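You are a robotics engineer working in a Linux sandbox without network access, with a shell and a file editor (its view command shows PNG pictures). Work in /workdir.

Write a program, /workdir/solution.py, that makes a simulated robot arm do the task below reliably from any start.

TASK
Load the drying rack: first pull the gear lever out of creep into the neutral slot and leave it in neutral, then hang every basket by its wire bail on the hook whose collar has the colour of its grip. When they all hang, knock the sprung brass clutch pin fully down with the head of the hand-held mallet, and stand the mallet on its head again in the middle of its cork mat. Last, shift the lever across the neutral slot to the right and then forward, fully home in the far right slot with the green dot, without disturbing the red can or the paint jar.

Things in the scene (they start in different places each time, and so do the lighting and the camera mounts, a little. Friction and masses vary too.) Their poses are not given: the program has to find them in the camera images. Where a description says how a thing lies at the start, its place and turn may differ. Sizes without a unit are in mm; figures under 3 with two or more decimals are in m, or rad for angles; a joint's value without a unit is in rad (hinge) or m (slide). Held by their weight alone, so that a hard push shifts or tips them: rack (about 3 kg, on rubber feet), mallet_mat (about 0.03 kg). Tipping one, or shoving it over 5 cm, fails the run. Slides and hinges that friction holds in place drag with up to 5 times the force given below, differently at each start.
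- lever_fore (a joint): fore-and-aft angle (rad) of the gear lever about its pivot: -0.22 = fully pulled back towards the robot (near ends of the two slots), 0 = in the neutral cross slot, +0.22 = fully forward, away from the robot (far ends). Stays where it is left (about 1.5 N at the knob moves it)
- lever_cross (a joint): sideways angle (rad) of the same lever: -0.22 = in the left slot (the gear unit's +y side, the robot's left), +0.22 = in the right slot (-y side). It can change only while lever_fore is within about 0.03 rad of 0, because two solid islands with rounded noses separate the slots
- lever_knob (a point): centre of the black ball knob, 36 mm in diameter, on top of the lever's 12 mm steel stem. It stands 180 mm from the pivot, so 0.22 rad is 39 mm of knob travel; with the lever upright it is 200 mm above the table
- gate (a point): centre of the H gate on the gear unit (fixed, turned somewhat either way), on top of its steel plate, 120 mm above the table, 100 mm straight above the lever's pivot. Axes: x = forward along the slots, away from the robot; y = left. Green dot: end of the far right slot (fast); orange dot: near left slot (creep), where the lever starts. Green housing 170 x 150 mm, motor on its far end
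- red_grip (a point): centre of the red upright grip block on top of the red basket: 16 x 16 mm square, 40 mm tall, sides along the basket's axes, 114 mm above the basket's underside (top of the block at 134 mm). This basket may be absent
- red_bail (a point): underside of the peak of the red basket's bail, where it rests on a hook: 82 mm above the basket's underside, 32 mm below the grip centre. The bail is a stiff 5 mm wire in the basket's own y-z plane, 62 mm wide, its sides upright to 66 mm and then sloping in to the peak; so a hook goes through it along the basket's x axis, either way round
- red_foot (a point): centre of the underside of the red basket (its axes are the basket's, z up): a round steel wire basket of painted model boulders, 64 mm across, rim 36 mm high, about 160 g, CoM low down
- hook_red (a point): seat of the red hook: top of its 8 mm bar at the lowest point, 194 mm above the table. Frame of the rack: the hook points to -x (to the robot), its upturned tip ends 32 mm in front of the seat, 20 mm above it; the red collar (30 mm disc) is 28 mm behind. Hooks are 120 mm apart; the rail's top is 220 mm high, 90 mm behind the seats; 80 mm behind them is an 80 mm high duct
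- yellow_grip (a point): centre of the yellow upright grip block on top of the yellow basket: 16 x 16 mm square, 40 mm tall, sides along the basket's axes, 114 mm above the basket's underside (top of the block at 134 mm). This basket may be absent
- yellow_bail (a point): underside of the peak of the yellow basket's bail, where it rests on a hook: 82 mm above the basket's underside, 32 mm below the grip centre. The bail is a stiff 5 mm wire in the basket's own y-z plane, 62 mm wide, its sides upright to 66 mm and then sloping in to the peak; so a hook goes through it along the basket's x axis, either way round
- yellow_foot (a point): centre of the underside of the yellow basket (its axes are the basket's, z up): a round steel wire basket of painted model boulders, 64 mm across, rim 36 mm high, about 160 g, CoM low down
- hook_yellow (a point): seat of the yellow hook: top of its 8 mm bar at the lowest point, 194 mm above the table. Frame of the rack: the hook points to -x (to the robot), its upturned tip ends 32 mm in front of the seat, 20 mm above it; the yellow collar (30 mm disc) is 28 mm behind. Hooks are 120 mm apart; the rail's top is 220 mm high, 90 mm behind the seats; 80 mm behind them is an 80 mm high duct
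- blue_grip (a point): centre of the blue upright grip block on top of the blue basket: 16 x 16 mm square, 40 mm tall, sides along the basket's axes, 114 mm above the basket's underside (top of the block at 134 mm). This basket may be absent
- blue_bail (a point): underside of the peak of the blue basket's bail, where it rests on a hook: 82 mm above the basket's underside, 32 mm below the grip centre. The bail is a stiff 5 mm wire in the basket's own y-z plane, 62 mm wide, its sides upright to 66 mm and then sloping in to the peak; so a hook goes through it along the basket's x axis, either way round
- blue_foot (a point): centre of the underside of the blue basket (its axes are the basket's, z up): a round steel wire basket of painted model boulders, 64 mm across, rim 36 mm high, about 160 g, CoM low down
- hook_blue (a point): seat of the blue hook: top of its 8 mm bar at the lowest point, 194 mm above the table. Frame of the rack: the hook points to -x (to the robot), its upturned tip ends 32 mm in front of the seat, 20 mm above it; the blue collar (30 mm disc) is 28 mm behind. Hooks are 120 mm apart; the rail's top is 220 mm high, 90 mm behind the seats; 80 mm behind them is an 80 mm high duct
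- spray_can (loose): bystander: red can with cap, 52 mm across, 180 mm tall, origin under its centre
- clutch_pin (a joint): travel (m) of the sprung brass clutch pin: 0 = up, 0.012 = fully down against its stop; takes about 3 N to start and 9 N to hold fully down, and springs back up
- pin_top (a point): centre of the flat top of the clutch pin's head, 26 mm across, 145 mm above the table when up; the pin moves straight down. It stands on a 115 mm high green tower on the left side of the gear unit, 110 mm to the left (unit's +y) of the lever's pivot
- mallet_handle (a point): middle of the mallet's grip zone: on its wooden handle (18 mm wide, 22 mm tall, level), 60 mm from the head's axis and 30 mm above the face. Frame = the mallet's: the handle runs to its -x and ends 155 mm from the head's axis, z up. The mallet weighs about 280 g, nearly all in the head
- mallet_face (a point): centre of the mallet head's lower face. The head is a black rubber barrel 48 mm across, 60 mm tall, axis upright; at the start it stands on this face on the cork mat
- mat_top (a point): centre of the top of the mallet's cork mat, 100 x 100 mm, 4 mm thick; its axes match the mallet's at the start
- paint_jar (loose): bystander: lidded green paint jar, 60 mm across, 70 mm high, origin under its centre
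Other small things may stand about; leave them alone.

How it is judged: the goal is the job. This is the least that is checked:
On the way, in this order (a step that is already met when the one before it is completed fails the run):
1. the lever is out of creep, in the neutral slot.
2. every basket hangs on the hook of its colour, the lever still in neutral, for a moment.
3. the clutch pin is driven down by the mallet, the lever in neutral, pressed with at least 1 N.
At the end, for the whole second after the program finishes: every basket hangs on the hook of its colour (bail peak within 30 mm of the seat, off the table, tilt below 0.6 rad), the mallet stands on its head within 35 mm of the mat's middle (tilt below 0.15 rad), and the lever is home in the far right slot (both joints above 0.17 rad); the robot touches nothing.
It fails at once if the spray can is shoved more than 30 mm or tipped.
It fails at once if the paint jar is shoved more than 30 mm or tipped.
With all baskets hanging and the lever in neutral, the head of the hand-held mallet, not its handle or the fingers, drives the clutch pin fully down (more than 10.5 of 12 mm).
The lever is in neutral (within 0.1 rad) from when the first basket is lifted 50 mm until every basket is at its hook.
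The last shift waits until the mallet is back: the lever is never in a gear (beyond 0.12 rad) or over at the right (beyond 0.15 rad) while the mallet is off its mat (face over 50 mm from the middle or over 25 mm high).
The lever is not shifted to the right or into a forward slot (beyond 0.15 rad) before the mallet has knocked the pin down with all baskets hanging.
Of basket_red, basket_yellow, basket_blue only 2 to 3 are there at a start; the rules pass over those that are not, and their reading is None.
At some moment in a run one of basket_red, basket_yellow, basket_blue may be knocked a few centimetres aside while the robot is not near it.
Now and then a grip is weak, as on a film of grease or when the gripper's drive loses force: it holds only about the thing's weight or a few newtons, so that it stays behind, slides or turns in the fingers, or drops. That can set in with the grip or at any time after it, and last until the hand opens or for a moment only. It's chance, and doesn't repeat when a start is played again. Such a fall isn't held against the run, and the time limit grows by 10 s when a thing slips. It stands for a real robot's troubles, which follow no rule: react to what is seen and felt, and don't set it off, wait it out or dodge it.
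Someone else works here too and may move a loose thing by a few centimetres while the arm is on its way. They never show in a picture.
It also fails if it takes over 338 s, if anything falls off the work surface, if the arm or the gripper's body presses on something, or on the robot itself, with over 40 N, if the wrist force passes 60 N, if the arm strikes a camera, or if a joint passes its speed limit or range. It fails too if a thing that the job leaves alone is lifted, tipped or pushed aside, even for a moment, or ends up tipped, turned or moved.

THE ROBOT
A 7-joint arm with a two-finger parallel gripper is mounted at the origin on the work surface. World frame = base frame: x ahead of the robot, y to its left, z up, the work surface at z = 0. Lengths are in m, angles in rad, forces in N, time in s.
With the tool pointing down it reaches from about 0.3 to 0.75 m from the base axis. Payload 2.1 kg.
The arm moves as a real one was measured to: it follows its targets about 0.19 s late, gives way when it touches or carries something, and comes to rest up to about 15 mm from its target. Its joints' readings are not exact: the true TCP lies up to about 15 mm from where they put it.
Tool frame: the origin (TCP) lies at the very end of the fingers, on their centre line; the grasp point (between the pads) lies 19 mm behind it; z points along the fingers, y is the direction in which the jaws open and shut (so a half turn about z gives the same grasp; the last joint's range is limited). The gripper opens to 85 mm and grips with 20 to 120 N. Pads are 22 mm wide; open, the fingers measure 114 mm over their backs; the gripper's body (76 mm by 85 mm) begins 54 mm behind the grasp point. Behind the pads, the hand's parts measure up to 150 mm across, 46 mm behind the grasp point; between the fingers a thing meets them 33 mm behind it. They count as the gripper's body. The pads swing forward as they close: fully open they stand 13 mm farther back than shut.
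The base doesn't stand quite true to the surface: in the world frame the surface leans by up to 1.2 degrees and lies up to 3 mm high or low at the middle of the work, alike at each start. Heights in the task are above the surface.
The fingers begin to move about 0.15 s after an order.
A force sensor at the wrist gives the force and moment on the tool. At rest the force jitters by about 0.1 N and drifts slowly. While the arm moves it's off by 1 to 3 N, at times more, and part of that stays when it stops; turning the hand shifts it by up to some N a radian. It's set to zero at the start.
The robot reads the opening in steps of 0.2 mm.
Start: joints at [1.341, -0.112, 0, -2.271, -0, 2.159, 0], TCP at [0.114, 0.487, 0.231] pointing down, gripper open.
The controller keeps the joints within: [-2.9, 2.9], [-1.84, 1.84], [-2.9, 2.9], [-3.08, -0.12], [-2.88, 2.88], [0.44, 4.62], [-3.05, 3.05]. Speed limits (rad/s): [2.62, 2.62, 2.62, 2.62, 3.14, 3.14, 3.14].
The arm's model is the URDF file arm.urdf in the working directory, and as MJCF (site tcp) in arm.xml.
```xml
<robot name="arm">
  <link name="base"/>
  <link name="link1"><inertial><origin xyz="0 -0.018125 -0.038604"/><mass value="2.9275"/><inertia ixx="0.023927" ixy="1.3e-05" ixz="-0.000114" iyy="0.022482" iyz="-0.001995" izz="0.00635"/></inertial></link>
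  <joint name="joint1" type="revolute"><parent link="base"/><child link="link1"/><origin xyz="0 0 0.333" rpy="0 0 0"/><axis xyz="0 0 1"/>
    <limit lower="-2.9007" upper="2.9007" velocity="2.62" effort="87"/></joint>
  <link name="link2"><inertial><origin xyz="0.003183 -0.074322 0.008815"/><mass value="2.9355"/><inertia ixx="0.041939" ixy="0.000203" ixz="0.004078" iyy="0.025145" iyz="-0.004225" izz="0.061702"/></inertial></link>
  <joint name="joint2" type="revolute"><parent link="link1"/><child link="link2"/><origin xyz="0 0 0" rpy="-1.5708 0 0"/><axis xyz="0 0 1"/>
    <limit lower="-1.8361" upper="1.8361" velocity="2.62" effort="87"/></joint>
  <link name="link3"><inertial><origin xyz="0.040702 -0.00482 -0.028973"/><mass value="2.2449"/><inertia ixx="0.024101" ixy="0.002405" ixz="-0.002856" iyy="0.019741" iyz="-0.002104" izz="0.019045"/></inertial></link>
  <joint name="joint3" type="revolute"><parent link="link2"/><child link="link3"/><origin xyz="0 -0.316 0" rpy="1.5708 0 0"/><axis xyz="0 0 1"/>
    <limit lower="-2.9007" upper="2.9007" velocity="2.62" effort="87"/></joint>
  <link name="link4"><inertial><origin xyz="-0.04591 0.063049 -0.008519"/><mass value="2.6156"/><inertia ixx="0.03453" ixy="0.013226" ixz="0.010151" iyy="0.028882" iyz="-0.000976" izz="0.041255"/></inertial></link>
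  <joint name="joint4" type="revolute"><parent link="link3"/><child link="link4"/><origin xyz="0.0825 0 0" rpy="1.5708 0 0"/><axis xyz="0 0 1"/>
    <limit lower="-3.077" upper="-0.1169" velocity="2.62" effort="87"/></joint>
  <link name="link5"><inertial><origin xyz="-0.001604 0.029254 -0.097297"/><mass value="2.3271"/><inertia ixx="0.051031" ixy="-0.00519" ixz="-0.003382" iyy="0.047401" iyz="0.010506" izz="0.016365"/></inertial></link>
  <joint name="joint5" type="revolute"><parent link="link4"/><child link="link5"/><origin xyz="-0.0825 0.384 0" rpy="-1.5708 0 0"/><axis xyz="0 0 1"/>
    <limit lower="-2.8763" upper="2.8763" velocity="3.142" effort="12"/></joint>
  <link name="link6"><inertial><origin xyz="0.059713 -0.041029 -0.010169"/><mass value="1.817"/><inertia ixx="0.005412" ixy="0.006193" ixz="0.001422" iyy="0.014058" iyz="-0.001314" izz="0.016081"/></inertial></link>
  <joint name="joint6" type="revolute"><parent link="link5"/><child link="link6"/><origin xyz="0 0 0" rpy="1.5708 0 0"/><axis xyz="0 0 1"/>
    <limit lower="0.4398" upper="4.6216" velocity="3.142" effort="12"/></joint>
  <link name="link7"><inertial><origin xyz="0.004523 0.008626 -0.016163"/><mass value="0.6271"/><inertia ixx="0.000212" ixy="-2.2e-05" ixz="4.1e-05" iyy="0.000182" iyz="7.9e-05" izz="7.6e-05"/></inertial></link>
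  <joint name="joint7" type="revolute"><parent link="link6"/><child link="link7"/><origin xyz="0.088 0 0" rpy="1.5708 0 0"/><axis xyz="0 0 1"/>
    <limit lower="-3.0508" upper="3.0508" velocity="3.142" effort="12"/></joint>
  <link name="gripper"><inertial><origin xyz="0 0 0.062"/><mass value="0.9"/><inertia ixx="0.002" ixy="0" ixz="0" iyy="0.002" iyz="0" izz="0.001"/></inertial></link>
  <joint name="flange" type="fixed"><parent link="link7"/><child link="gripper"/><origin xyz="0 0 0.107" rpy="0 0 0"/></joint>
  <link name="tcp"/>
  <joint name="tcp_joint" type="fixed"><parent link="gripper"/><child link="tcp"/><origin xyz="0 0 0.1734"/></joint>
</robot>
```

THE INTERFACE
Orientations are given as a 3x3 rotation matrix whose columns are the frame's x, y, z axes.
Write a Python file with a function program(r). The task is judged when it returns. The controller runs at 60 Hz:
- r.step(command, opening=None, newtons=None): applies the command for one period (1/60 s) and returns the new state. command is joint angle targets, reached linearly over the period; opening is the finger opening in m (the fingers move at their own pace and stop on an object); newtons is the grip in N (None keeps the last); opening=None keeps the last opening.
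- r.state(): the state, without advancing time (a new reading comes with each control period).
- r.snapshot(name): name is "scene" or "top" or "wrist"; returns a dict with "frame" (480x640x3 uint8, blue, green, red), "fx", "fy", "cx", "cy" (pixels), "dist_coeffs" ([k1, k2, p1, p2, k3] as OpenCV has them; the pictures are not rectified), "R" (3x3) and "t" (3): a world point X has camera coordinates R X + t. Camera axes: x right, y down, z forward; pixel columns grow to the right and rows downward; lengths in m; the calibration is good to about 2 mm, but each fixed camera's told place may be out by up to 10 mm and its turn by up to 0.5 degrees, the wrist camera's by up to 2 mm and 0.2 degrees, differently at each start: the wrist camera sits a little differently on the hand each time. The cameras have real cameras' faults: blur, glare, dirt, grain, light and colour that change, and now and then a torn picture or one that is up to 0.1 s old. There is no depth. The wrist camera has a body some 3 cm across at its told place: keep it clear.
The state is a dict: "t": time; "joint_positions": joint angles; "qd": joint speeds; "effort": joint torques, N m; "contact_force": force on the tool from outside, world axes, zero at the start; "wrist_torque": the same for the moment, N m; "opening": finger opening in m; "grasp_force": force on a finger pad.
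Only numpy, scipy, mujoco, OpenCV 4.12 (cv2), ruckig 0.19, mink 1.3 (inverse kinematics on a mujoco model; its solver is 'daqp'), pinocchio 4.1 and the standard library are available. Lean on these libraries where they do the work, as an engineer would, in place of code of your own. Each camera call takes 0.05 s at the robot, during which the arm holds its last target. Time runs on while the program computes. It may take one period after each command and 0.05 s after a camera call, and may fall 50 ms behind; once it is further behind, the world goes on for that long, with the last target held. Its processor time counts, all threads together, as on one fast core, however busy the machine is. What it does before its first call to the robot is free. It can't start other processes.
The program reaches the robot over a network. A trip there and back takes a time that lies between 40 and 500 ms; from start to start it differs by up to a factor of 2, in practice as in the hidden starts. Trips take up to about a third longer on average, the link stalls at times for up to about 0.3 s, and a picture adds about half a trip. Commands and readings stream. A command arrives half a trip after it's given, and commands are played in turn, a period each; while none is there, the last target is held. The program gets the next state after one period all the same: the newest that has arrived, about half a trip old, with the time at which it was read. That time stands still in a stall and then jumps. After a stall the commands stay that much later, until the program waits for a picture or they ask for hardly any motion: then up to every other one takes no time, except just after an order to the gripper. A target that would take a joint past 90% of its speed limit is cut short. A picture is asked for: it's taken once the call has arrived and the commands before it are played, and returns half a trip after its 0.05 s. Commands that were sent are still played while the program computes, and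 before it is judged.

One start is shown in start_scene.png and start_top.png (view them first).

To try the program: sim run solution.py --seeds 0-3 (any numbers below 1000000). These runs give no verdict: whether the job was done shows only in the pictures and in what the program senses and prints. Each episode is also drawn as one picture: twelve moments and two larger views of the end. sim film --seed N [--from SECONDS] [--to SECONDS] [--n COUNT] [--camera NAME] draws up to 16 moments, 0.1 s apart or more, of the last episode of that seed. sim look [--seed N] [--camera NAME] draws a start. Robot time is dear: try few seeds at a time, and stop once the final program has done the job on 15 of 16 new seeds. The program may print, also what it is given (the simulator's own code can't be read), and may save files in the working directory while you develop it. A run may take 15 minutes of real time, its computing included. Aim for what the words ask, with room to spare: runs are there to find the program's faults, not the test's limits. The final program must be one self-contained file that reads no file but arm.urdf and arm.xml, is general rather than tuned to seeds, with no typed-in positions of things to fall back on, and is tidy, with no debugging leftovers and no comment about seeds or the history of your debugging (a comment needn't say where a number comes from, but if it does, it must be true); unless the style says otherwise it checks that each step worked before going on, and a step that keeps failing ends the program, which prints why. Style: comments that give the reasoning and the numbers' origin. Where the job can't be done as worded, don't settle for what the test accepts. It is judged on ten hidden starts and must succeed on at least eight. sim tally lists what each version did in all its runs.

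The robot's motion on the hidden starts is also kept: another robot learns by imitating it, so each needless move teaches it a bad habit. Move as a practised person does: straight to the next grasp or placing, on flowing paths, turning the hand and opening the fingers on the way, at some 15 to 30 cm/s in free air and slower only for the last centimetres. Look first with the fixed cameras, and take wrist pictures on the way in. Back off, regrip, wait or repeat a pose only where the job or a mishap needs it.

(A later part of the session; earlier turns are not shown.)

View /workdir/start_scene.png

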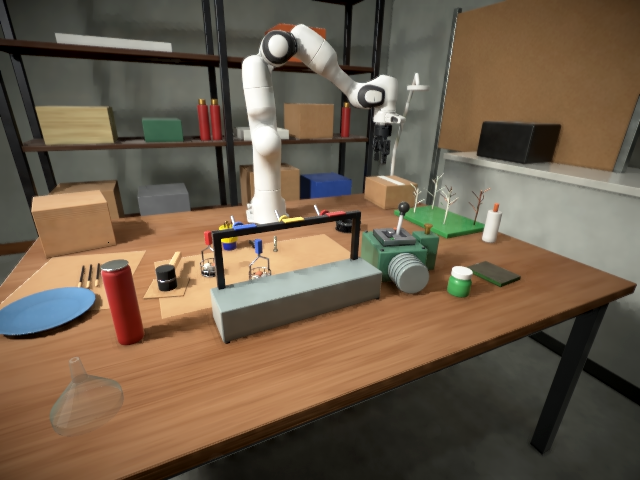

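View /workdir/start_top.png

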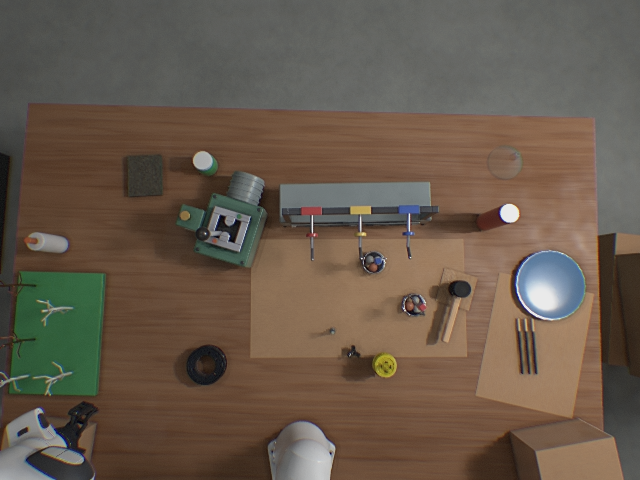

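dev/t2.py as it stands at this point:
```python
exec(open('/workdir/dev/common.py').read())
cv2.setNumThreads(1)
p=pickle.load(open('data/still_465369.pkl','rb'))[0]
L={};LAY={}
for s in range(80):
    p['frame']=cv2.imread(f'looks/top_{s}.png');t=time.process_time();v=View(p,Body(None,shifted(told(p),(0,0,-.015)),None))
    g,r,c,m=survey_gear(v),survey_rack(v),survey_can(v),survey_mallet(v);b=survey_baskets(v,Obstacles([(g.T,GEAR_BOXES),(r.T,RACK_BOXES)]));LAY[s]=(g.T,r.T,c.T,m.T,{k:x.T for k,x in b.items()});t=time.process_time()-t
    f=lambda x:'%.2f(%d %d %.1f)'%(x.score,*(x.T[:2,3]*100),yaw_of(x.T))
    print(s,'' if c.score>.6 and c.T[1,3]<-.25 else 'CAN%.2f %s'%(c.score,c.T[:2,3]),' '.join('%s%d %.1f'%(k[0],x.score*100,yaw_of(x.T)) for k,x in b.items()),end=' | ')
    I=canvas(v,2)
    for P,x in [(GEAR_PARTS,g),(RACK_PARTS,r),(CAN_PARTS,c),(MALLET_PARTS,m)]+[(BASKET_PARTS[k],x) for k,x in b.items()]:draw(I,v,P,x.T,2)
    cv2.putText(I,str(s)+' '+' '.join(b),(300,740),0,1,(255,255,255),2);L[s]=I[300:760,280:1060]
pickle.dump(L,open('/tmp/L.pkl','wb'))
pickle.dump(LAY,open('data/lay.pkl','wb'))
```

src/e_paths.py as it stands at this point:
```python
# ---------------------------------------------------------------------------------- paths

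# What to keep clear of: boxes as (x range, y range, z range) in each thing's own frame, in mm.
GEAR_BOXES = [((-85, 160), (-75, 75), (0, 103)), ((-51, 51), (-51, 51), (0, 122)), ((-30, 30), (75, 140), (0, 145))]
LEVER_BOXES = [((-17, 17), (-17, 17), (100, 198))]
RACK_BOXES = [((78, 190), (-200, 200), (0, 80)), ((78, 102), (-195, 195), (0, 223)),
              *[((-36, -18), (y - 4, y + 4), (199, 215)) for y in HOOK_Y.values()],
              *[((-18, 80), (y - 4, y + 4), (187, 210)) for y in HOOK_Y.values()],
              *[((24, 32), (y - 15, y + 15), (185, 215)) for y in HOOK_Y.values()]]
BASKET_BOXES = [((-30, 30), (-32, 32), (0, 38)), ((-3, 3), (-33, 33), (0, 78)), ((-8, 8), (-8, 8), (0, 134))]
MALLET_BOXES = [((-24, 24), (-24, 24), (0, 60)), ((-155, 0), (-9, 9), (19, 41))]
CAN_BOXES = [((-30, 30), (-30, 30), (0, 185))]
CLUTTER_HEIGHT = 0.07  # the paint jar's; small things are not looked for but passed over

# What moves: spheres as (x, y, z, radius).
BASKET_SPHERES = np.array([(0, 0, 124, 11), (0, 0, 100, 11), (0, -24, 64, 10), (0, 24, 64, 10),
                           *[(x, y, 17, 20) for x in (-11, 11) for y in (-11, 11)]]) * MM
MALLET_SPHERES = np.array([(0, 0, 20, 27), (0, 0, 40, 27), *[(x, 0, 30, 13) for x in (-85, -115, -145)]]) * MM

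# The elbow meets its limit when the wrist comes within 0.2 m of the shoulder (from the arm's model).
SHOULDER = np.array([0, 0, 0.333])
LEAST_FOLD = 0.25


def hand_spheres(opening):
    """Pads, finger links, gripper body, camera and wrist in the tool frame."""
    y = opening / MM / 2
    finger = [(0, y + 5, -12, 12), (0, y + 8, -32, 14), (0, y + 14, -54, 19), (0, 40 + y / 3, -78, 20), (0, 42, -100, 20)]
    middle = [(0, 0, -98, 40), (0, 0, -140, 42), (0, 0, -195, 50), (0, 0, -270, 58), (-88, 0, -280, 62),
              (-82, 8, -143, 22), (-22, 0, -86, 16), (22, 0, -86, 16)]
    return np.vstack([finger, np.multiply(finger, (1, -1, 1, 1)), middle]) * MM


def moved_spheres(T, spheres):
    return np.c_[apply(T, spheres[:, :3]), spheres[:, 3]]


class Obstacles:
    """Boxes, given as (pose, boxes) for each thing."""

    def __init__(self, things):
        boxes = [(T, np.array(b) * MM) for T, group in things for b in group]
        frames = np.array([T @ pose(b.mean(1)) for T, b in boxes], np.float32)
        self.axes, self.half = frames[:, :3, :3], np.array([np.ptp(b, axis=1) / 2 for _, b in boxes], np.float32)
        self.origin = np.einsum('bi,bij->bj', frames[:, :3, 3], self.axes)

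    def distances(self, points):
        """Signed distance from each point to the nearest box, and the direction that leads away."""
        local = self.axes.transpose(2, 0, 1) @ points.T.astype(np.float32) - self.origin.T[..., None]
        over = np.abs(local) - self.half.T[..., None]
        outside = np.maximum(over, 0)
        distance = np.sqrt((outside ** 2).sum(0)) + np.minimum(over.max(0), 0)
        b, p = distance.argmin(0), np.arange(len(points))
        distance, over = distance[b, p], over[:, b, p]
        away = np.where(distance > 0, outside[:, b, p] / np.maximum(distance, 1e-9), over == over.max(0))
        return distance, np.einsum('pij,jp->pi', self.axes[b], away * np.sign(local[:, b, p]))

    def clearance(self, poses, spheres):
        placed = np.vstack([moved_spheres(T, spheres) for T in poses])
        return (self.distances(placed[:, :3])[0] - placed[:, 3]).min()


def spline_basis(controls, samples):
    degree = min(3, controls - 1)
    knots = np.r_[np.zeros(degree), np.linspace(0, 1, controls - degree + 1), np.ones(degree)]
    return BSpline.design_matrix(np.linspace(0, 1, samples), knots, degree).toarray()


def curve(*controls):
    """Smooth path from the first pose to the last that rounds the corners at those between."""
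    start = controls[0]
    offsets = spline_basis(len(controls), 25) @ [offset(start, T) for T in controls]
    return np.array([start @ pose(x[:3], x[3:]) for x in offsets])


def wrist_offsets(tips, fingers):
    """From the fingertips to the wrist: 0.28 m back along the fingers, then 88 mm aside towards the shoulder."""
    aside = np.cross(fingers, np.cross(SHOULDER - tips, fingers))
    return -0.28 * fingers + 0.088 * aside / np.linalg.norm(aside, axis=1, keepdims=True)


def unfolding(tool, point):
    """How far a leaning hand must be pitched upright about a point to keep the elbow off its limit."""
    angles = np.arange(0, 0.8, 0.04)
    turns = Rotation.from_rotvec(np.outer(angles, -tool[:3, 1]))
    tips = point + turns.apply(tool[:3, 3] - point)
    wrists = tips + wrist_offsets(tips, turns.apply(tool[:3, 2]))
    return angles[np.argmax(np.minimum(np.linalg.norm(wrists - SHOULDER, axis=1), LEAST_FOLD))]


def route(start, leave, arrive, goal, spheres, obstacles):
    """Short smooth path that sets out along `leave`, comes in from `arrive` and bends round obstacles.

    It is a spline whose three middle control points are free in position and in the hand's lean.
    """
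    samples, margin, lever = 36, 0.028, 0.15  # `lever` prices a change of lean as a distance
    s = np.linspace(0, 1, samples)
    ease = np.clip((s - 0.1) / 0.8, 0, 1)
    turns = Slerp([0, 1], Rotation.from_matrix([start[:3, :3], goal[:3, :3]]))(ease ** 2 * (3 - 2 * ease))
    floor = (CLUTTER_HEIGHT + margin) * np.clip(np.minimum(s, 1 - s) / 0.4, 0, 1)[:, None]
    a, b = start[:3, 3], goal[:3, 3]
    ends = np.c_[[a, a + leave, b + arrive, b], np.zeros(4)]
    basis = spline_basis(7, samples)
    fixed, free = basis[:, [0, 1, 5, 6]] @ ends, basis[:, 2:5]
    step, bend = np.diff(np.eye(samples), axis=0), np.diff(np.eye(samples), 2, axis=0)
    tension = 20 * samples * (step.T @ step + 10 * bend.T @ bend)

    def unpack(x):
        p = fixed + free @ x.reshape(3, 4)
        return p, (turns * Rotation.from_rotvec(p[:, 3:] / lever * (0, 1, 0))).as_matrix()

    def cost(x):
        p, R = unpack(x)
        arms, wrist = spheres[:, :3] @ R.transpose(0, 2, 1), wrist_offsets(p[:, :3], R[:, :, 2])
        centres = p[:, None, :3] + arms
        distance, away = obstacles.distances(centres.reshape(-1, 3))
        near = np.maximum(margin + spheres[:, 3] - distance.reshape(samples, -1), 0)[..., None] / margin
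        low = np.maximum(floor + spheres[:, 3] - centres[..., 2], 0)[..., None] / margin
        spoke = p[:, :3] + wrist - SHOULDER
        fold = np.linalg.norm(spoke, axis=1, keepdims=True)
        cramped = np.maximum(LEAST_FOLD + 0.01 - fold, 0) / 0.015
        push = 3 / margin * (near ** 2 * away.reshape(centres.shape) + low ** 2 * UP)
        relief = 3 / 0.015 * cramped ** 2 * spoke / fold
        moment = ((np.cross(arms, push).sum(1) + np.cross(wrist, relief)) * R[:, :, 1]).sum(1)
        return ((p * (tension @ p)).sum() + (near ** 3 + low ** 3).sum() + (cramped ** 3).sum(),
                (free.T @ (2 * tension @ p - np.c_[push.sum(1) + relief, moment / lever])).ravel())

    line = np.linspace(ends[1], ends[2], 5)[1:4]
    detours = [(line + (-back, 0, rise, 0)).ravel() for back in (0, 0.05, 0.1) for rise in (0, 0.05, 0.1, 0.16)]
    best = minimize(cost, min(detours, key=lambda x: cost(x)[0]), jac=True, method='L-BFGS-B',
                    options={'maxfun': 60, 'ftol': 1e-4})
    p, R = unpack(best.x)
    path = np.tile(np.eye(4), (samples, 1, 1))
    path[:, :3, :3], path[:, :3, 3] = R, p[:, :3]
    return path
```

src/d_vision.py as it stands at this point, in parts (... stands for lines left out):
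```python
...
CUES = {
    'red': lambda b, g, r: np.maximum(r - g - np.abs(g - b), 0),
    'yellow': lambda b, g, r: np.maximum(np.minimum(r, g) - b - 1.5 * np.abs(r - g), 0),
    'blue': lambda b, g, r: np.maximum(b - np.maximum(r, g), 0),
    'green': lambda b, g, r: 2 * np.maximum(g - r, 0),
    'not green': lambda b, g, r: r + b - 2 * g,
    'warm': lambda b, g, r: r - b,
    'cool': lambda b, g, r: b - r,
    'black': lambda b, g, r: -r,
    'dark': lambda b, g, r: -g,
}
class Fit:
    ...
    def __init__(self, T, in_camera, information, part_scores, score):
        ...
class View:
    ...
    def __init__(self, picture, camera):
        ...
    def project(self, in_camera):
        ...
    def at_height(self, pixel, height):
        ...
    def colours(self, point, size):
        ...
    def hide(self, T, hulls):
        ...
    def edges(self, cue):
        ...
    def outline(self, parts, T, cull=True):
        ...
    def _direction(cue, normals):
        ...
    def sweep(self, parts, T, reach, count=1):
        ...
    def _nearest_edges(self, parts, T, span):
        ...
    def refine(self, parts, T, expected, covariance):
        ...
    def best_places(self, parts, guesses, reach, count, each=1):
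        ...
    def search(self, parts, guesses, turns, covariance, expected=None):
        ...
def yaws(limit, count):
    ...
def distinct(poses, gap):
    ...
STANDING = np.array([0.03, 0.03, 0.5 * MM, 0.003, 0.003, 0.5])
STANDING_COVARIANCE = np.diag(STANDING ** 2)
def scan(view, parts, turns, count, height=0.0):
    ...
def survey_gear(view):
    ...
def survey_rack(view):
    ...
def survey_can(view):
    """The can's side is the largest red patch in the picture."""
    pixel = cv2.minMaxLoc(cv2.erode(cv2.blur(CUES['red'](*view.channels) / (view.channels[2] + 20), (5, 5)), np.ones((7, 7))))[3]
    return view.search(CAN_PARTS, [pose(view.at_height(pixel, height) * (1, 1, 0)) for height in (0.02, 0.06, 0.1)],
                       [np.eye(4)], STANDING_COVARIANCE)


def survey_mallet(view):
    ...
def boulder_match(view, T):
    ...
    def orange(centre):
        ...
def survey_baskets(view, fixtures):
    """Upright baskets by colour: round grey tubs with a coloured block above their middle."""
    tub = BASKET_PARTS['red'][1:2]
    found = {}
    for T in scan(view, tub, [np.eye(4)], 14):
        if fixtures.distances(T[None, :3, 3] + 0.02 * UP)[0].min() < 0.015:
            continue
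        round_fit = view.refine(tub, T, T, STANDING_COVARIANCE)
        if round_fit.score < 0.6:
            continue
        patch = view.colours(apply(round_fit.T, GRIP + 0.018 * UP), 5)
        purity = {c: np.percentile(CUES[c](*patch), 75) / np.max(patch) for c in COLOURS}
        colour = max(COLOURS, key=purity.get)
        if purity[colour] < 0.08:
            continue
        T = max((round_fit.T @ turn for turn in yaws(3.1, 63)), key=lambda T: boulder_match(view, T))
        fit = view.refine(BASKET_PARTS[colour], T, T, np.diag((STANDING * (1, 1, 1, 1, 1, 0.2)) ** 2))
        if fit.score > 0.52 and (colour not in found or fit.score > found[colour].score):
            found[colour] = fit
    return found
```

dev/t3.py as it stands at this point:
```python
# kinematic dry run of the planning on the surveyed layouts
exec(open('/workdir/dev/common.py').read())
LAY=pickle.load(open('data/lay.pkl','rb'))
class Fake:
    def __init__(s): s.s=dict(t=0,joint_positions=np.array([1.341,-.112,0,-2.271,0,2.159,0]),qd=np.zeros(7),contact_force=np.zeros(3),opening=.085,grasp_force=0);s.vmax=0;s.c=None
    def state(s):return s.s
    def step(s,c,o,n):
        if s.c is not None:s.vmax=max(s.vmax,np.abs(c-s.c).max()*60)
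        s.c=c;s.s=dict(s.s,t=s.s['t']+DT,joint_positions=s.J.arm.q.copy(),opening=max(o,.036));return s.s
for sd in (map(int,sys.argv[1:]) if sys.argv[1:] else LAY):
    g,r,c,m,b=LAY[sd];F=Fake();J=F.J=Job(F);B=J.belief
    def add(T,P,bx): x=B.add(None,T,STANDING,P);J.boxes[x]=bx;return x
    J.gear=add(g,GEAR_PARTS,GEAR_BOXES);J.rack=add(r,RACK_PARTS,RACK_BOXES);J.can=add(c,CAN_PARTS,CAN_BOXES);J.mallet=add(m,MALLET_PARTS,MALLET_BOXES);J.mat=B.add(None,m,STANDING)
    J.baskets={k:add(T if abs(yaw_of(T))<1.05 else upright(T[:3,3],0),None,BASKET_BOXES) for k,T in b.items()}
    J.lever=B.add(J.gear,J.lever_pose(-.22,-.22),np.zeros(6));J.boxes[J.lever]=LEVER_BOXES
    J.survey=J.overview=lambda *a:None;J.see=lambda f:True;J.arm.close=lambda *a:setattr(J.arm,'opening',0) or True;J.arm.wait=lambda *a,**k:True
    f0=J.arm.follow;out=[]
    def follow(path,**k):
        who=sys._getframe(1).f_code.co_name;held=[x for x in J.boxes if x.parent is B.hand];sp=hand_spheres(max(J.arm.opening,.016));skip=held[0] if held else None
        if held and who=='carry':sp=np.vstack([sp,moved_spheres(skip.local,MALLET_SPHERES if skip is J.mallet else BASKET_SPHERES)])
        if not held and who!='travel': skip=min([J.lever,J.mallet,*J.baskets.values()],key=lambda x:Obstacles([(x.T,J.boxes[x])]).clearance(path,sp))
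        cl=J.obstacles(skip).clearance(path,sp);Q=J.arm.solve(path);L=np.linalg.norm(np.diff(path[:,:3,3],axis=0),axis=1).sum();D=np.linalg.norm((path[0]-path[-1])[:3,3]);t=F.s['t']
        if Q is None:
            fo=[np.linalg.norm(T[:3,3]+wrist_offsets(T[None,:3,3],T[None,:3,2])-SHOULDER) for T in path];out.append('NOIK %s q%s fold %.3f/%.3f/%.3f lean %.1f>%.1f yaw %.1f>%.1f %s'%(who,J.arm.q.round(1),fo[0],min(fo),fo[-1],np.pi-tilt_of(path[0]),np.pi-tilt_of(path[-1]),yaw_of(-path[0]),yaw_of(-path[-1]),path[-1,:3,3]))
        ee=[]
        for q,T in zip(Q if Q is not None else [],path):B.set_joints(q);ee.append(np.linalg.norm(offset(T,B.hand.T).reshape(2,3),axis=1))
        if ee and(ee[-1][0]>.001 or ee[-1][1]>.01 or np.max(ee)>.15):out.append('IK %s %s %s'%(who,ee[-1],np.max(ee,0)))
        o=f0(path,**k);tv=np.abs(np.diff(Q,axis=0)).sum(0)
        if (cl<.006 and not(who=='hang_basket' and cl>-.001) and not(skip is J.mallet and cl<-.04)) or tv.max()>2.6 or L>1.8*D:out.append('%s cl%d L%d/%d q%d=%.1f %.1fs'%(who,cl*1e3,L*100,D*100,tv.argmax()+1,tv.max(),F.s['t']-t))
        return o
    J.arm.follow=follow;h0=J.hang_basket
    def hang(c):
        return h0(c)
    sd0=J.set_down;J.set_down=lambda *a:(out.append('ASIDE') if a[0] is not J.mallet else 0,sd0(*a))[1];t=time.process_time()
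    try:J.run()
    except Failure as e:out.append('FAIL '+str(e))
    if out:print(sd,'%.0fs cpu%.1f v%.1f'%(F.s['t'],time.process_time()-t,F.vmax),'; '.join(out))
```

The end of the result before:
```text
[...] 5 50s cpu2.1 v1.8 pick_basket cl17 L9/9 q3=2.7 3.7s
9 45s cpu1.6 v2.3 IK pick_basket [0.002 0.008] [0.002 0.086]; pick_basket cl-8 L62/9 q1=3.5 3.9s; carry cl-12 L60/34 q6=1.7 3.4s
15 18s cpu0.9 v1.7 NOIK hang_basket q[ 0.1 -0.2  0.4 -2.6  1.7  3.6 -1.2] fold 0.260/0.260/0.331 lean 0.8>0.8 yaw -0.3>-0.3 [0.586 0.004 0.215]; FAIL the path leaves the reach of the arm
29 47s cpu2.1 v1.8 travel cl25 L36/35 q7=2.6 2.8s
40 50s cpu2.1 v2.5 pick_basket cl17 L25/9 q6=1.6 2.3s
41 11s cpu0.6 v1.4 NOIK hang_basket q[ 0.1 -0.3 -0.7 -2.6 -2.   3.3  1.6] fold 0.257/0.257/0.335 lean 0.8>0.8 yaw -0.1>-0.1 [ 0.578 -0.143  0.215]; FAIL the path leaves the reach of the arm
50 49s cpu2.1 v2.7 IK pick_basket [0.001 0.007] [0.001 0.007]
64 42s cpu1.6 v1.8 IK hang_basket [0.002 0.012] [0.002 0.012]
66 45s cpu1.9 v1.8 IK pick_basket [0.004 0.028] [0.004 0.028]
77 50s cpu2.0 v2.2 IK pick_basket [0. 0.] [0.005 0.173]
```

```bash
cd /workdir; export OMP_NUM_THREADS=1; python - <<'E'
f='src/e_paths.py';s=open(f).read()
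s=s.replace("samples, margin, lever = 36, 0.028, 0.15","samples, lever = 36, 0.15")
s=s.replace("""    floor = (CLUTTER_HEIGHT + margin) * np.clip(np.minimum(s, 1 - s) / 0.4, 0, 1)[:, None]
""","""    # Towards its ends the path is asked for no more room or height than there is at the ends themselves.
    margin, floor = 0.028, CLUTTER_HEIGHT + 0.028
    for T, along in ((start, s[:, None]), (goal, 1 - s[:, None])):
        centres = apply(T, spheres[:, :3])
        margin = np.minimum(margin, np.maximum(obstacles.distances(centres)[0] - spheres[:, 3], 0.006) + 0.06 * along)
        floor = np.minimum(floor, centres[:, 2] - spheres[:, 3] + 0.25 * along)
""")
s=s.replace("""np.maximum(margin + spheres[:, 3] - distance.reshape(samples, -1), 0)[..., None] / margin""","""np.maximum(1 + (spheres[:, 3] - distance.reshape(samples, -1)) / margin, 0)[..., None]""").replace("centres[..., 2], 0)[..., None] / margin","centres[..., 2], 0)[..., None] / 0.028").replace("push = 3 / margin * (near ** 2 * away.reshape(centres.shape) + low ** 2 * UP)","push = 3 * (near ** 2 / margin[..., None] * away.reshape(centres.shape) + low ** 2 / 0.028 * UP)")
s=s.replace("np.maximum(LEAST_FOLD + 0.01 - fold, 0)","np.maximum(LEAST_FOLD + 0.005 - fold, 0)")
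open(f,'w').write(s)
f='src/d_vision.py';s=open(f).read()
s=s.replace("np.ones((7, 7))))[3]","np.ones((11, 11))))[3]").replace("the largest red patch","the widest red patch")
s=s.replace("""        fit = view.refine(BASKET_PARTS[colour], T, T, np.diag((STANDING * (1, 1, 1, 1, 1, 0.2)) ** 2))
""","""        fit = view.search(BASKET_PARTS[colour], [T], yaws(0.3, 3), np.diag((STANDING * (1, 1, 1, 1, 1, 0.2)) ** 2))
        #DBG
""").replace("fit.score > 0.52","fit.score > 0.45")
open(f,'w').write(s)
f='src/f_arm.py';s=open(f).read();open(f,'w').write(s.replace("-2.0, 2.0","-1.2, 1.2"))
s=open('dev/t3.py').read()
s=s.replace("o=f0(path,**k);","o=f0(path,**k);TV.append(np.abs(np.diff(Q,axis=0)).sum());").replace("class Fake","TV=[]\nclass Fake")+"print(sum(TV))\n";open('dev/t3.py','w').write(s)
E
sed -i "s/#DBG/if round_fit.score<.78 or fit.score<.6 or boulder_match(view,T)<.1 or purity[colour]<.2: print('\\\\nCAND',colour,T[:2,3],'%.2f %.2f %.2f %.2f'%(round_fit.score,fit.score,boulder_match(view,T),purity[colour]),end=' ') #DBG/" src/d_vision.py
python dev/t2.py > /tmp/t2.txt; grep -o 'CAND[^|]*' /tmp/t2.txt; grep -o '[0-9]* CAN0[^]]*' /tmp/t2.txt; sed -i '/#DBG/d' src/d_vision.py;  python dev/t3.py | cut -c1-250
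```

```text
CAND red [ 0.497 -0.016] 0.74 0.73 0.14 0.31 0  b76 -0.5 y85 0.3 r72 -0.9 
CAND yellow [ 0.435 -0.122] 0.78 0.70 0.20 0.31 
CAND red [ 0.65  -0.485] 0.61 0.42 0.00 0.09 1  b79 -0.5 y69 0.3 r82 0.6 
CAND blue [ 0.545 -0.15 ] 0.73 0.79 0.29 0.41 
CAND yellow [0.419 0.032] 0.73 0.67 0.26 0.27 
CAND red [ 0.334 -0.217] 0.77 0.66 0.23 0.47 2  b79 0.0 y66 0.2 r66 1.0 
CAND yellow [0.528 0.026] 0.77 0.83 0.25 0.27 
CAND red [ 0.447 -0.357] 0.75 0.69 0.22 0.45 3  y83 0.5 r69 1.0 
CAND yellow [ 0.416 -0.154] 0.76 0.68 0.23 0.26 
CAND blue [ 0.511 -0.025] 0.76 0.71 0.28 0.37 4 CAN0.38 [ 0.548 -0.805] y68 0.8 b71 0.1 
CAND blue [ 0.571 -0.063] 0.76 0.82 0.25 0.41 
CAND red [ 0.567 -0.362] 0.76 0.81 0.19 0.45 5  y78 0.1 b82 -0.4 r80 0.9 
CAND yellow [ 0.396 -0.093] 0.72 0.73 0.24 0.27 
CAND blue [0.459 0.135] 0.72 0.72 0.20 0.40 
CAND red [ 0.396 -0.347] 0.66 0.75 0.26 0.54 6  y72 -0.5 b71 -0.3 r74 0.7 
CAND blue [ 0.548 -0.187] 0.77 0.78 0.28 0.40 7  y71 -0.0 b78 -0.6 r79 -0.3 
CAND red [ 0.403 -0.106] 0.77 0.73 0.27 0.55 
CAND blue [ 0.407 -0.011] 0.76 0.74 0.18 0.40 
CAND yellow [ 0.452 -0.309] 0.72 0.71 0.24 0.35 8  r73 -0.5 b73 -0.8 y71 0.1 
CAND blue [0.426 0.083] 0.74 0.73 0.26 0.35 
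CAND red [ 0.488 -0.141] 0.70 0.67 0.27 0.41 9  b73 0.7 r66 0.2 
CAND blue [0.445 0.039] 0.78 0.71 0.19 0.38 
CAND red [ 0.515 -0.42 ] 0.75 0.54 0.02 0.11 10  r79 -0.1 b70 0.1 y79 0.3 
CAND blue [ 0.436 -0.016] 0.78 0.64 0.13 0.18 
CAND yellow [ 0.47  -0.106] 0.78 0.77 0.18 0.24 11 CAN0.32 [ 0.081 -0.763] b64 -0.3 y77 0.4 
CAND red [ 0.539 -0.131] 0.71 0.68 0.20 0.48 
CAND yellow [ 0.422 -0.076] 0.72 0.69 0.21 0.27 13  r68 0.5 y68 -0.3 
CAND blue [ 0.525 -0.053] 0.77 0.69 0.26 0.40 
CAND yellow [ 0.591 -0.188] 0.77 0.80 0.26 0.32 14  b68 0.5 y79 0.2 
CAND red [ 0.511 -0.08 ] 0.77 0.77 0.28 0.51 
CAND red [ 0.489 -0.464] 0.73 0.52 0.02 0.09 15  b77 0.4 r77 0.5 
CAND red [0.503 0.082] 0.75 0.78 0.25 0.54 
CAND yellow [ 0.414 -0.335] 0.72 0.74 0.27 0.39 
CAND red [ 0.655 -0.568] 0.62 0.47 0.01 0.11 16  r78 -0.7 y74 0.1 
CAND blue [0.423 0.078] 0.76 0.68 0.12 0.38 
CAND red [ 0.524 -0.169] 0.76 0.69 0.28 0.50 
CAND yellow [ 0.344 -0.23 ] 0.79 0.68 0.26 0.17 19  b67 -0.2 r69 0.2 y68 -0.0 
CAND blue [ 0.473 -0.19 ] 0.77 0.73 0.22 0.43 
CAND red [ 0.539 -0.04 ] 0.77 0.75 0.26 0.50 20  b72 0.4 r74 -0.4 
CAND blue [ 0.461 -0.039] 0.75 0.76 0.28 0.38 21  b76 0.1 r76 -0.1 y80 -0.7 
CAND yellow [ 0.533 -0.19 ] 0.78 0.73 0.26 0.26 
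CAND blue [ 0.449 -0.083] 0.75 0.72 0.23 0.35 
CAND red [0.533 0.159] 0.70 0.77 0.26 0.53 
CAND red [ 0.458 -0.508] 0.76 0.39 0.02 0.11 22  y72 -0.4 b71 -0.4 r76 0.0 
CAND yellow [ 0.522 -0.046] 0.78 0.80 0.26 0.27 
CAND red [ 0.414 -0.15 ] 0.77 0.75 0.25 0.52 23  y80 0.1 r75 0.6 
CAND yellow [ 0.332 -0.306] 0.77 0.70 0.23 0.30 24  b81 0.2 r81 -1.1 y70 -0.2 
CAND blue [ 0.473 -0.034] 0.76 0.77 0.24 0.35 
CAND red [ 0.459 -0.194] 0.73 0.60 0.27 0.51 25  b76 -0.4 r59 -0.1 y66 0.1 
CAND red [ 0.488 -0.081] 0.78 0.73 0.25 0.48 26  r73 0.0 b80 0.6 
CAND red [ 0.379 -0.369] 0.76 0.81 0.24 0.54 
CAND red [ 0.686 -0.593] 0.64 0.52 0.01 0.08 27  b81 0.5 y73 -0.5 r80 0.1 
CAND yellow [0.436 0.108] 0.77 0.78 0.26 0.13 
CAND red [ 0.617 -0.569] 0.64 0.48 0.03 0.08 28  b76 0.1 y77 0.3 r47 -0.9 
CAND yellow [0.421 0.042] 0.78 0.70 0.22 0.31 29  y69 -0.0 r75 0.7 b72 -0.4 
CAND blue [0.539 0.023] 0.78 0.83 0.28 0.40 
CAND red [ 0.525 -0.174] 0.77 0.72 0.27 0.51 
CAND red [ 0.544 -0.564] 0.65 0.48 0.00 0.12 30  b82 0.4 r71 0.5 
CAND blue [ 0.411 -0.081] 0.73 0.71 0.27 0.42 
CAND yellow [0.513 0.018] 0.72 0.73 0.24 0.23 
CAND red [ 0.399 -0.265] 0.73 0.67 0.22 0.48 31  b70 0.1 y72 -0.4 r66 -0.3 
CAND yellow [ 0.407 -0.171] 0.76 0.67 0.23 0.31 32  b74 0.7 y66 -0.2 
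CAND red [ 0.49  -0.125] 0.78 0.73 0.25 0.51 
CAND blue [0.509 0.021] 0.78 0.79 0.23 0.39 
CAND red [ 0.636 -0.575] 0.65 0.46 0.00 0.09 33  r72 0.1 b79 -0.5 
CAND yellow [ 0.467 -0.009] 0.78 0.66 0.20 0.22 34  y66 -0.6 b71 0.0 
CAND red [ 0.496 -0.216] 0.76 0.75 0.27 0.48 
CAND red [ 0.488 -0.496] 0.76 0.48 0.00 0.09 35  r75 -0.3 b76 -0.7 
CAND red [ 0.648 -0.55 ] 0.64 0.53 0.01 0.09 36  b77 0.1 y76 -0.4 r79 0.6 
CAND blue [ 0.448 -0.058] 0.78 0.75 0.27 0.39 37  y79 0.6 b75 0.4 r79 -0.6 
CAND yellow [0.534 0.023] 0.71 0.60 0.15 0.15 
CAND red [ 0.484 -0.146] 0.69 0.65 0.10 0.18 39  b79 -0.6 y60 0.8 r65 -0.2 
CAND yellow [0.464 0.085] 0.76 0.75 0.28 0.41 
CAND red [ 0.505 -0.479] 0.74 0.53 0.02 0.10 40  b78 -0.6 r81 -0.9 y74 0.7 
CAND yellow [ 0.515 -0.182] 0.77 0.76 0.20 0.27 
CAND red [ 0.502 -0.43 ] 0.75 0.49 0.00 0.10 
CAND red [ 0.702 -0.512] 0.64 0.33 0.00 0.10 41  r79 0.2 y76 -1.0 
CAND blue [ 0.427 -0.028] 0.76 0.83 0.22 0.41 
CAND yellow [0.52  0.138] 0.76 0.78 0.25 0.20 
CAND red [ 0.488 -0.296] 0.77 0.75 0.23 0.48 
CAND red [ 0.504 -0.432] 0.78 0.51 0.01 0.09 
CAND red [ 0.58 -0.57] 0.61 0.55 0.01 0.10 
CAND red [ 0.505 -0.432] 0.77 0.48 0.01 0.09 42  b83 -0.3 y77 -0.6 r74 0.2 
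CAND blue [ 0.483 -0.031] 0.78 0.82 0.26 0.33 
CAND yellow [0.418 0.094] 0.77 0.75 0.24 0.45 
CAND red [ 0.525 -0.212] 0.78 0.78 0.21 0.39 
CAND red [ 0.524 -0.212] 0.77 0.77 0.20 0.40 44 CAN0.39 [0.659 0.197] b81 0.4 y75 0.2 r77 -0.1 
CAND blue [ 0.405 -0.082] 0.76 0.73 0.21 0.39 
CAND yellow [ 0.368 -0.368] 0.72 0.78 0.23 0.36 45  b73 -0.4 y77 0.4 
CAND blue [ 0.514 -0.025] 0.76 0.80 0.28 0.42 
CAND red [ 0.49  -0.317] 0.77 0.77 0.25 0.41 46  b79 0.3 r76 -0.9 
CAND blue [ 0.486 -0.177] 0.76 0.75 0.26 0.34 
CAND yellow [0.486 0.027] 0.76 0.81 0.25 0.31 
CAND yellow [0.706 0.224] 0.77 0.45 0.00 0.08 47 CAN0.37 [0.822 0.072] b74 -1.2 y81 0.3 r69 0.8 
CAND blue [ 0.502 -0.193] 0.77 0.74 0.27 0.31 
CAND red [ 0.685 -0.556] 0.70 0.40 0.00 0.09 48  r83 -0.3 b73 0.3 
CAND red [0.497 0.065] 0.76 0.76 0.27 0.53 49  r75 0.3 b74 0.1 
CAND blue [ 0.441 -0.074] 0.76 0.79 0.24 0.40 
CAND yellow [ 0.512 -0.011] 0.74 0.79 0.28 0.43 
CAND red [ 0.402 -0.287] 0.78 0.78 0.26 0.50 50  b79 -0.2 y79 0.6 r78 -0.5 
CAND red [ 0.441 -0.064] 0.78 0.78 0.17 0.55 
CAND yellow [ 0.433 -0.182] 0.77 0.65 0.18 0.13 
CAND red [ 0.483 -0.438] 0.66 0.53 0.06 0.12 
CAND red [ 0.539 -0.562] 0.61 0.49 0.03 0.11 51  r78 0.1 y65 -0.3 b75 0.2 
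CAND yellow [ 0.445 -0.163] 0.77 0.81 0.26 0.31 
CAND red [0.776 0.269] 0.84 0.42 0.00 0.09 54  r84 -0.3 y81 0.5 
CAND blue [ 0.545 -0.125] 0.77 0.70 0.30 0.38 
CAND red [ 0.347 -0.331] 0.77 0.81 0.23 0.42 
CAND red [ 0.543 -0.453] 0.76 0.46 0.01 0.09 55  b69 0.3 r80 -0.4 
CAND yellow [0.757 0.229] 0.81 0.51 0.00 0.08 57  y77 -0.5 r71 0.9 b76 0.5 
CAND yellow [0.434 0.09 ] 0.76 0.73 0.23 0.13 
CAND red [ 0.438 -0.209] 0.75 0.70 0.23 0.45 
CAND red [ 0.67  -0.657] 0.64 0.48 0.03 0.09 59 CAN0.38 [0.708 0.106] y73 -0.4 r70 -0.2 b74 -0.8 
CAND blue [ 0.495 -0.114] 0.77 0.74 0.25 0.38 60  b74 0.1 r74 0.3 
CAND blue [ 0.408 -0.071] 0.76 0.69 0.17 0.44 
CAND yellow [ 0.522 -0.032] 0.76 0.78 0.23 0.41 61  b68 0.4 y78 0.6 r69 0.5 
CAND blue [0.451 0.055] 0.77 0.72 0.18 0.40 
CAND yellow [ 0.443 -0.321] 0.76 0.75 0.26 0.19 
CAND red [ 0.526 -0.129] 0.65 0.72 0.28 0.55 
CAND red [ 0.65  -0.527] 0.64 0.49 0.00 0.10 
CAND red [ 0.572 -0.383] 0.75 0.45 0.02 0.09 62  b72 -0.1 y75 0.2 r72 -0.0 
CAND red [ 0.57  -0.434] 0.72 0.37 0.00 0.09 
CAND red [ 0.571 -0.438] 0.74 0.40 0.00 0.09 63  b82 0.4 y81 -0.7 
CAND blue [ 0.583 -0.069] 0.76 0.75 0.29 0.37 
CAND red [ 0.383 -0.321] 0.78 0.79 0.25 0.46 64  b74 0.6 r78 -0.6 
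CAND blue [ 0.516 -0.22 ] 0.70 0.74 0.20 0.42 
CAND yellow [ 0.441 -0.028] 0.70 0.68 0.26 0.39 
CAND red [0.457 0.139] 0.69 0.69 0.28 0.50 65  b74 1.2 y68 0.2 r69 0.3 
CAND red [ 0.507 -0.007] 0.77 0.74 0.27 0.51 
CAND blue [ 0.559 -0.26 ] 0.77 0.77 0.25 0.42 66  r73 0.4 y67 -0.3 b76 -0.1 
CAND blue [0.528 0.085] 0.76 0.74 0.28 0.38 
CAND yellow [ 0.46  -0.199] 0.77 0.71 0.26 0.33 67  b73 -0.1 y71 0.5 
CAND yellow [ 0.482 -0.103] 0.77 0.77 0.26 0.30 
CAND blue [0.466 0.051] 0.77 0.76 0.22 0.42 68  y76 0.1 r71 0.7 b75 -0.4 
CAND red [ 0.541 -0.026] 0.69 0.71 0.26 0.53 
CAND blue [ 0.428 -0.178] 0.72 0.65 0.24 0.41 
CAND yellow [ 0.502 -0.245] 0.75 0.62 0.25 0.23 69  r70 0.2 b64 -0.1 y62 0.4 
CAND red [ 0.509 -0.073] 0.78 0.78 0.26 0.52 
CAND yellow [0.446 0.047] 0.78 0.79 0.22 0.25 70  r77 -0.5 y79 -0.5 
CAND blue [ 0.409 -0.113] 0.77 0.74 0.23 0.36 
CAND yellow [ 0.542 -0.073] 0.75 0.80 0.25 0.35 71  b73 -0.2 y79 0.2 
CAND blue [0.515 0.097] 0.75 0.75 0.09 0.41 
CAND blue [0.702 0.203] 0.80 0.47 0.00 0.08 
CAND yellow [ 0.424 -0.14 ] 0.73 0.56 0.00 0.14 
CAND red [ 0.354 -0.323] 0.72 0.49 0.00 0.10 72 CAN0.22 [0.438 0.221] b74 -0.1 y55 1.0 r48 2.9 
CAND blue [ 0.539 -0.215] 0.78 0.74 0.27 0.41 
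CAND red [ 0.507 -0.02 ] 0.78 0.82 0.24 0.54 
CAND yellow [ 0.324 -0.296] 0.78 0.76 0.27 0.39 
CAND red [ 0.717 -0.569] 0.61 0.52 0.00 0.09 73  b73 -0.5 r82 0.5 y76 -0.3 
CAND red [ 0.434 -0.163] 0.75 0.71 0.23 0.53 74  b68 -0.2 r71 0.7 
CAND blue [0.421 0.072] 0.76 0.74 0.27 0.38 
CAND yellow [ 0.51  -0.009] 0.76 0.73 0.25 0.38 75 CAN0.37 [ 0.751 -0.008] b73 1.0 y72 0.8 r73 -0.4 
CAND blue [0.406 0.152] 0.78 0.72 0.25 0.37 
CAND yellow [ 0.444 -0.186] 0.74 0.68 0.15 0.23 
CAND red [ 0.49  -0.292] 0.72 0.74 0.09 0.43 76  b71 0.6 y67 -0.6 r73 -0.3 
CAND blue [ 0.52 -0.08] 0.77 0.81 0.29 0.39 
CAND red [ 0.545 -0.195] 0.77 0.77 0.28 0.47 
CAND red [ 0.607 -0.53 ] 0.68 0.46 0.00 0.09 77  y84 -0.3 b80 -0.6 r77 -0.0 
CAND red [ 0.468 -0.225] 0.78 0.77 0.23 0.55 
CAND yellow [0.369 0.178] 0.76 0.77 0.28 0.29 79  b77 -0.8 r77 -0.6 y76 0.3 
4 CAN0.38 [ 0.548 -0.805
11 CAN0.32 [ 0.081 -0.763
44 CAN0.39 [0.659 0.197
47 CAN0.37 [0.822 0.072
59 CAN0.38 [0.708 0.106
72 CAN0.22 [0.438 0.221
75 CAN0.37 [ 0.751 -0.008
5 7s cpu0.4 v1.4 NOIK pick_basket q[-0.7 -0.1  0.5 -2.6 -1.2  3.1  1.3] fold 0.305/0.305/0.342 lean 0.6>0.9 yaw -0.4>-0.4 [ 0.587 -0.07   0.103]; FAIL the path leaves the reach of the arm
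8 47s cpu1.9 v2.0 carry cl-42 L112/90 q2=2.6 4.7s
15 15s cpu0.7 v1.7 NOIK pick_basket q[-0.  -0.2 -0.3 -2.7  1.   2.7 -1.8] fold 0.299/0.287/0.313 lean 0.6>0.9 yaw 0.5>0.5 [ 0.524 -0.072  0.103]; FAIL the path leaves the reach of the arm
21 50s cpu1.9 v2.4 IK pick_basket [0.001 0.008] [0.002 0.013]
22 45s cpu1.9 v1.8 carry cl-42 L109/89 q2=2.7 4.6s
28 20s cpu1.0 v1.8 travel cl1 L41/40 q4=1.3 2.0s; FAIL there is no room for the hand at the red basket
31 47s cpu1.8 v2.0 IK pick_basket [0.002 0.015] [0.003 0.015]; pick_basket cl15 L9/8 q1=2.7 2.7s
35 40s cpu1.5 v1.8 carry cl-42 L98/77 q2=2.7 4.2s
40 51s cpu2.1 v1.9 carry cl2 L27/16 q7=2.0 2.7s; carry cl-42 L111/91 q2=2.7 4.6s
41 8s cpu0.5 v1.3 NOIK pick_basket q[-0.4 -0.1  0.2 -2.6 -1.1  2.7  1.7] fold 0.321/0.302/0.339 lean 0.6>0.8 yaw -1.0>-1.0 [ 0.523 -0.195  0.102]; FAIL the path leaves the reach of the arm
45 40s cpu1.7 v1.8 carry cl-42 L107/81 q2=2.6 4.5s
50 14s cpu0.9 v1.4 NOIK pick_basket q[-0.  -0.2 -0.2 -2.7  1.2  2.7 -1.8] fold 0.278/0.255/0.302 lean 0.6>1.2 yaw 0.6>0.6 [0.528 0.001 0.106]; FAIL the path leaves the reach of the arm
59 46s cpu2.1 v1.8 carry cl-42 L106/85 q2=2.6 4.5s
61 14s cpu0.8 v1.5 NOIK pick_basket q[ 0.  -0.2 -0.3 -2.7  1.1  2.7 -1.9] fold 0.298/0.284/0.318 lean 0.6>1.2 yaw 0.6>0.6 [ 0.537 -0.021  0.106]; FAIL the path leaves the reach of the arm
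62 49s cpu2.2 v2.1 carry cl-42 L102/76 q2=2.6 4.3s
64 47s cpu1.6 v1.9 IK travel [0. 0.] [0.    0.207]; travel cl25 L26/25 q5=3.3 4.3s
66 25s cpu1.3 v1.9 IK pick_basket [0.002 0.017] [0.003 0.017]; NOIK hang_basket q[-1.5 -0.   0.6 -2.7 -1.2  3.9  0.5] fold 0.257/0.257/0.331 lean 1.0>1.0 yaw -0.0>-0.0 [ 0.569 -0.203  0.217]; FAIL the path leaves the reach of the arm
68 46s cpu2.1 v1.8 carry cl-42 L108/87 q2=2.6 4.5s
71 13s cpu0.8 v1.6 NOIK pick_basket q[ 0.1 -0.2 -0.2 -2.7  1.2  3.  -1.4] fold 0.288/0.288/0.320 lean 0.6>0.8 yaw 0.2>0.2 [ 0.557 -0.071  0.102]; FAIL the path leaves the reach of the arm
72 49s cpu2.1 v1.8 carry cl-42 L114/95 q2=2.7 4.8s
76 47s cpu2.0 v1.9 carry cl-42 L106/83 q2=2.7 4.5s
77 14s cpu0.8 v1.4 NOIK travel q[ 2.1 -0.8 -1.6 -2.6  0.8  4.5 -1. ] fold 0.274/0.254/0.282 lean 1.1>0.6 yaw -0.2>-0.6 [ 0.488 -0.06   0.175]; FAIL the path leaves the reach of the arm
4592.41346434412
```

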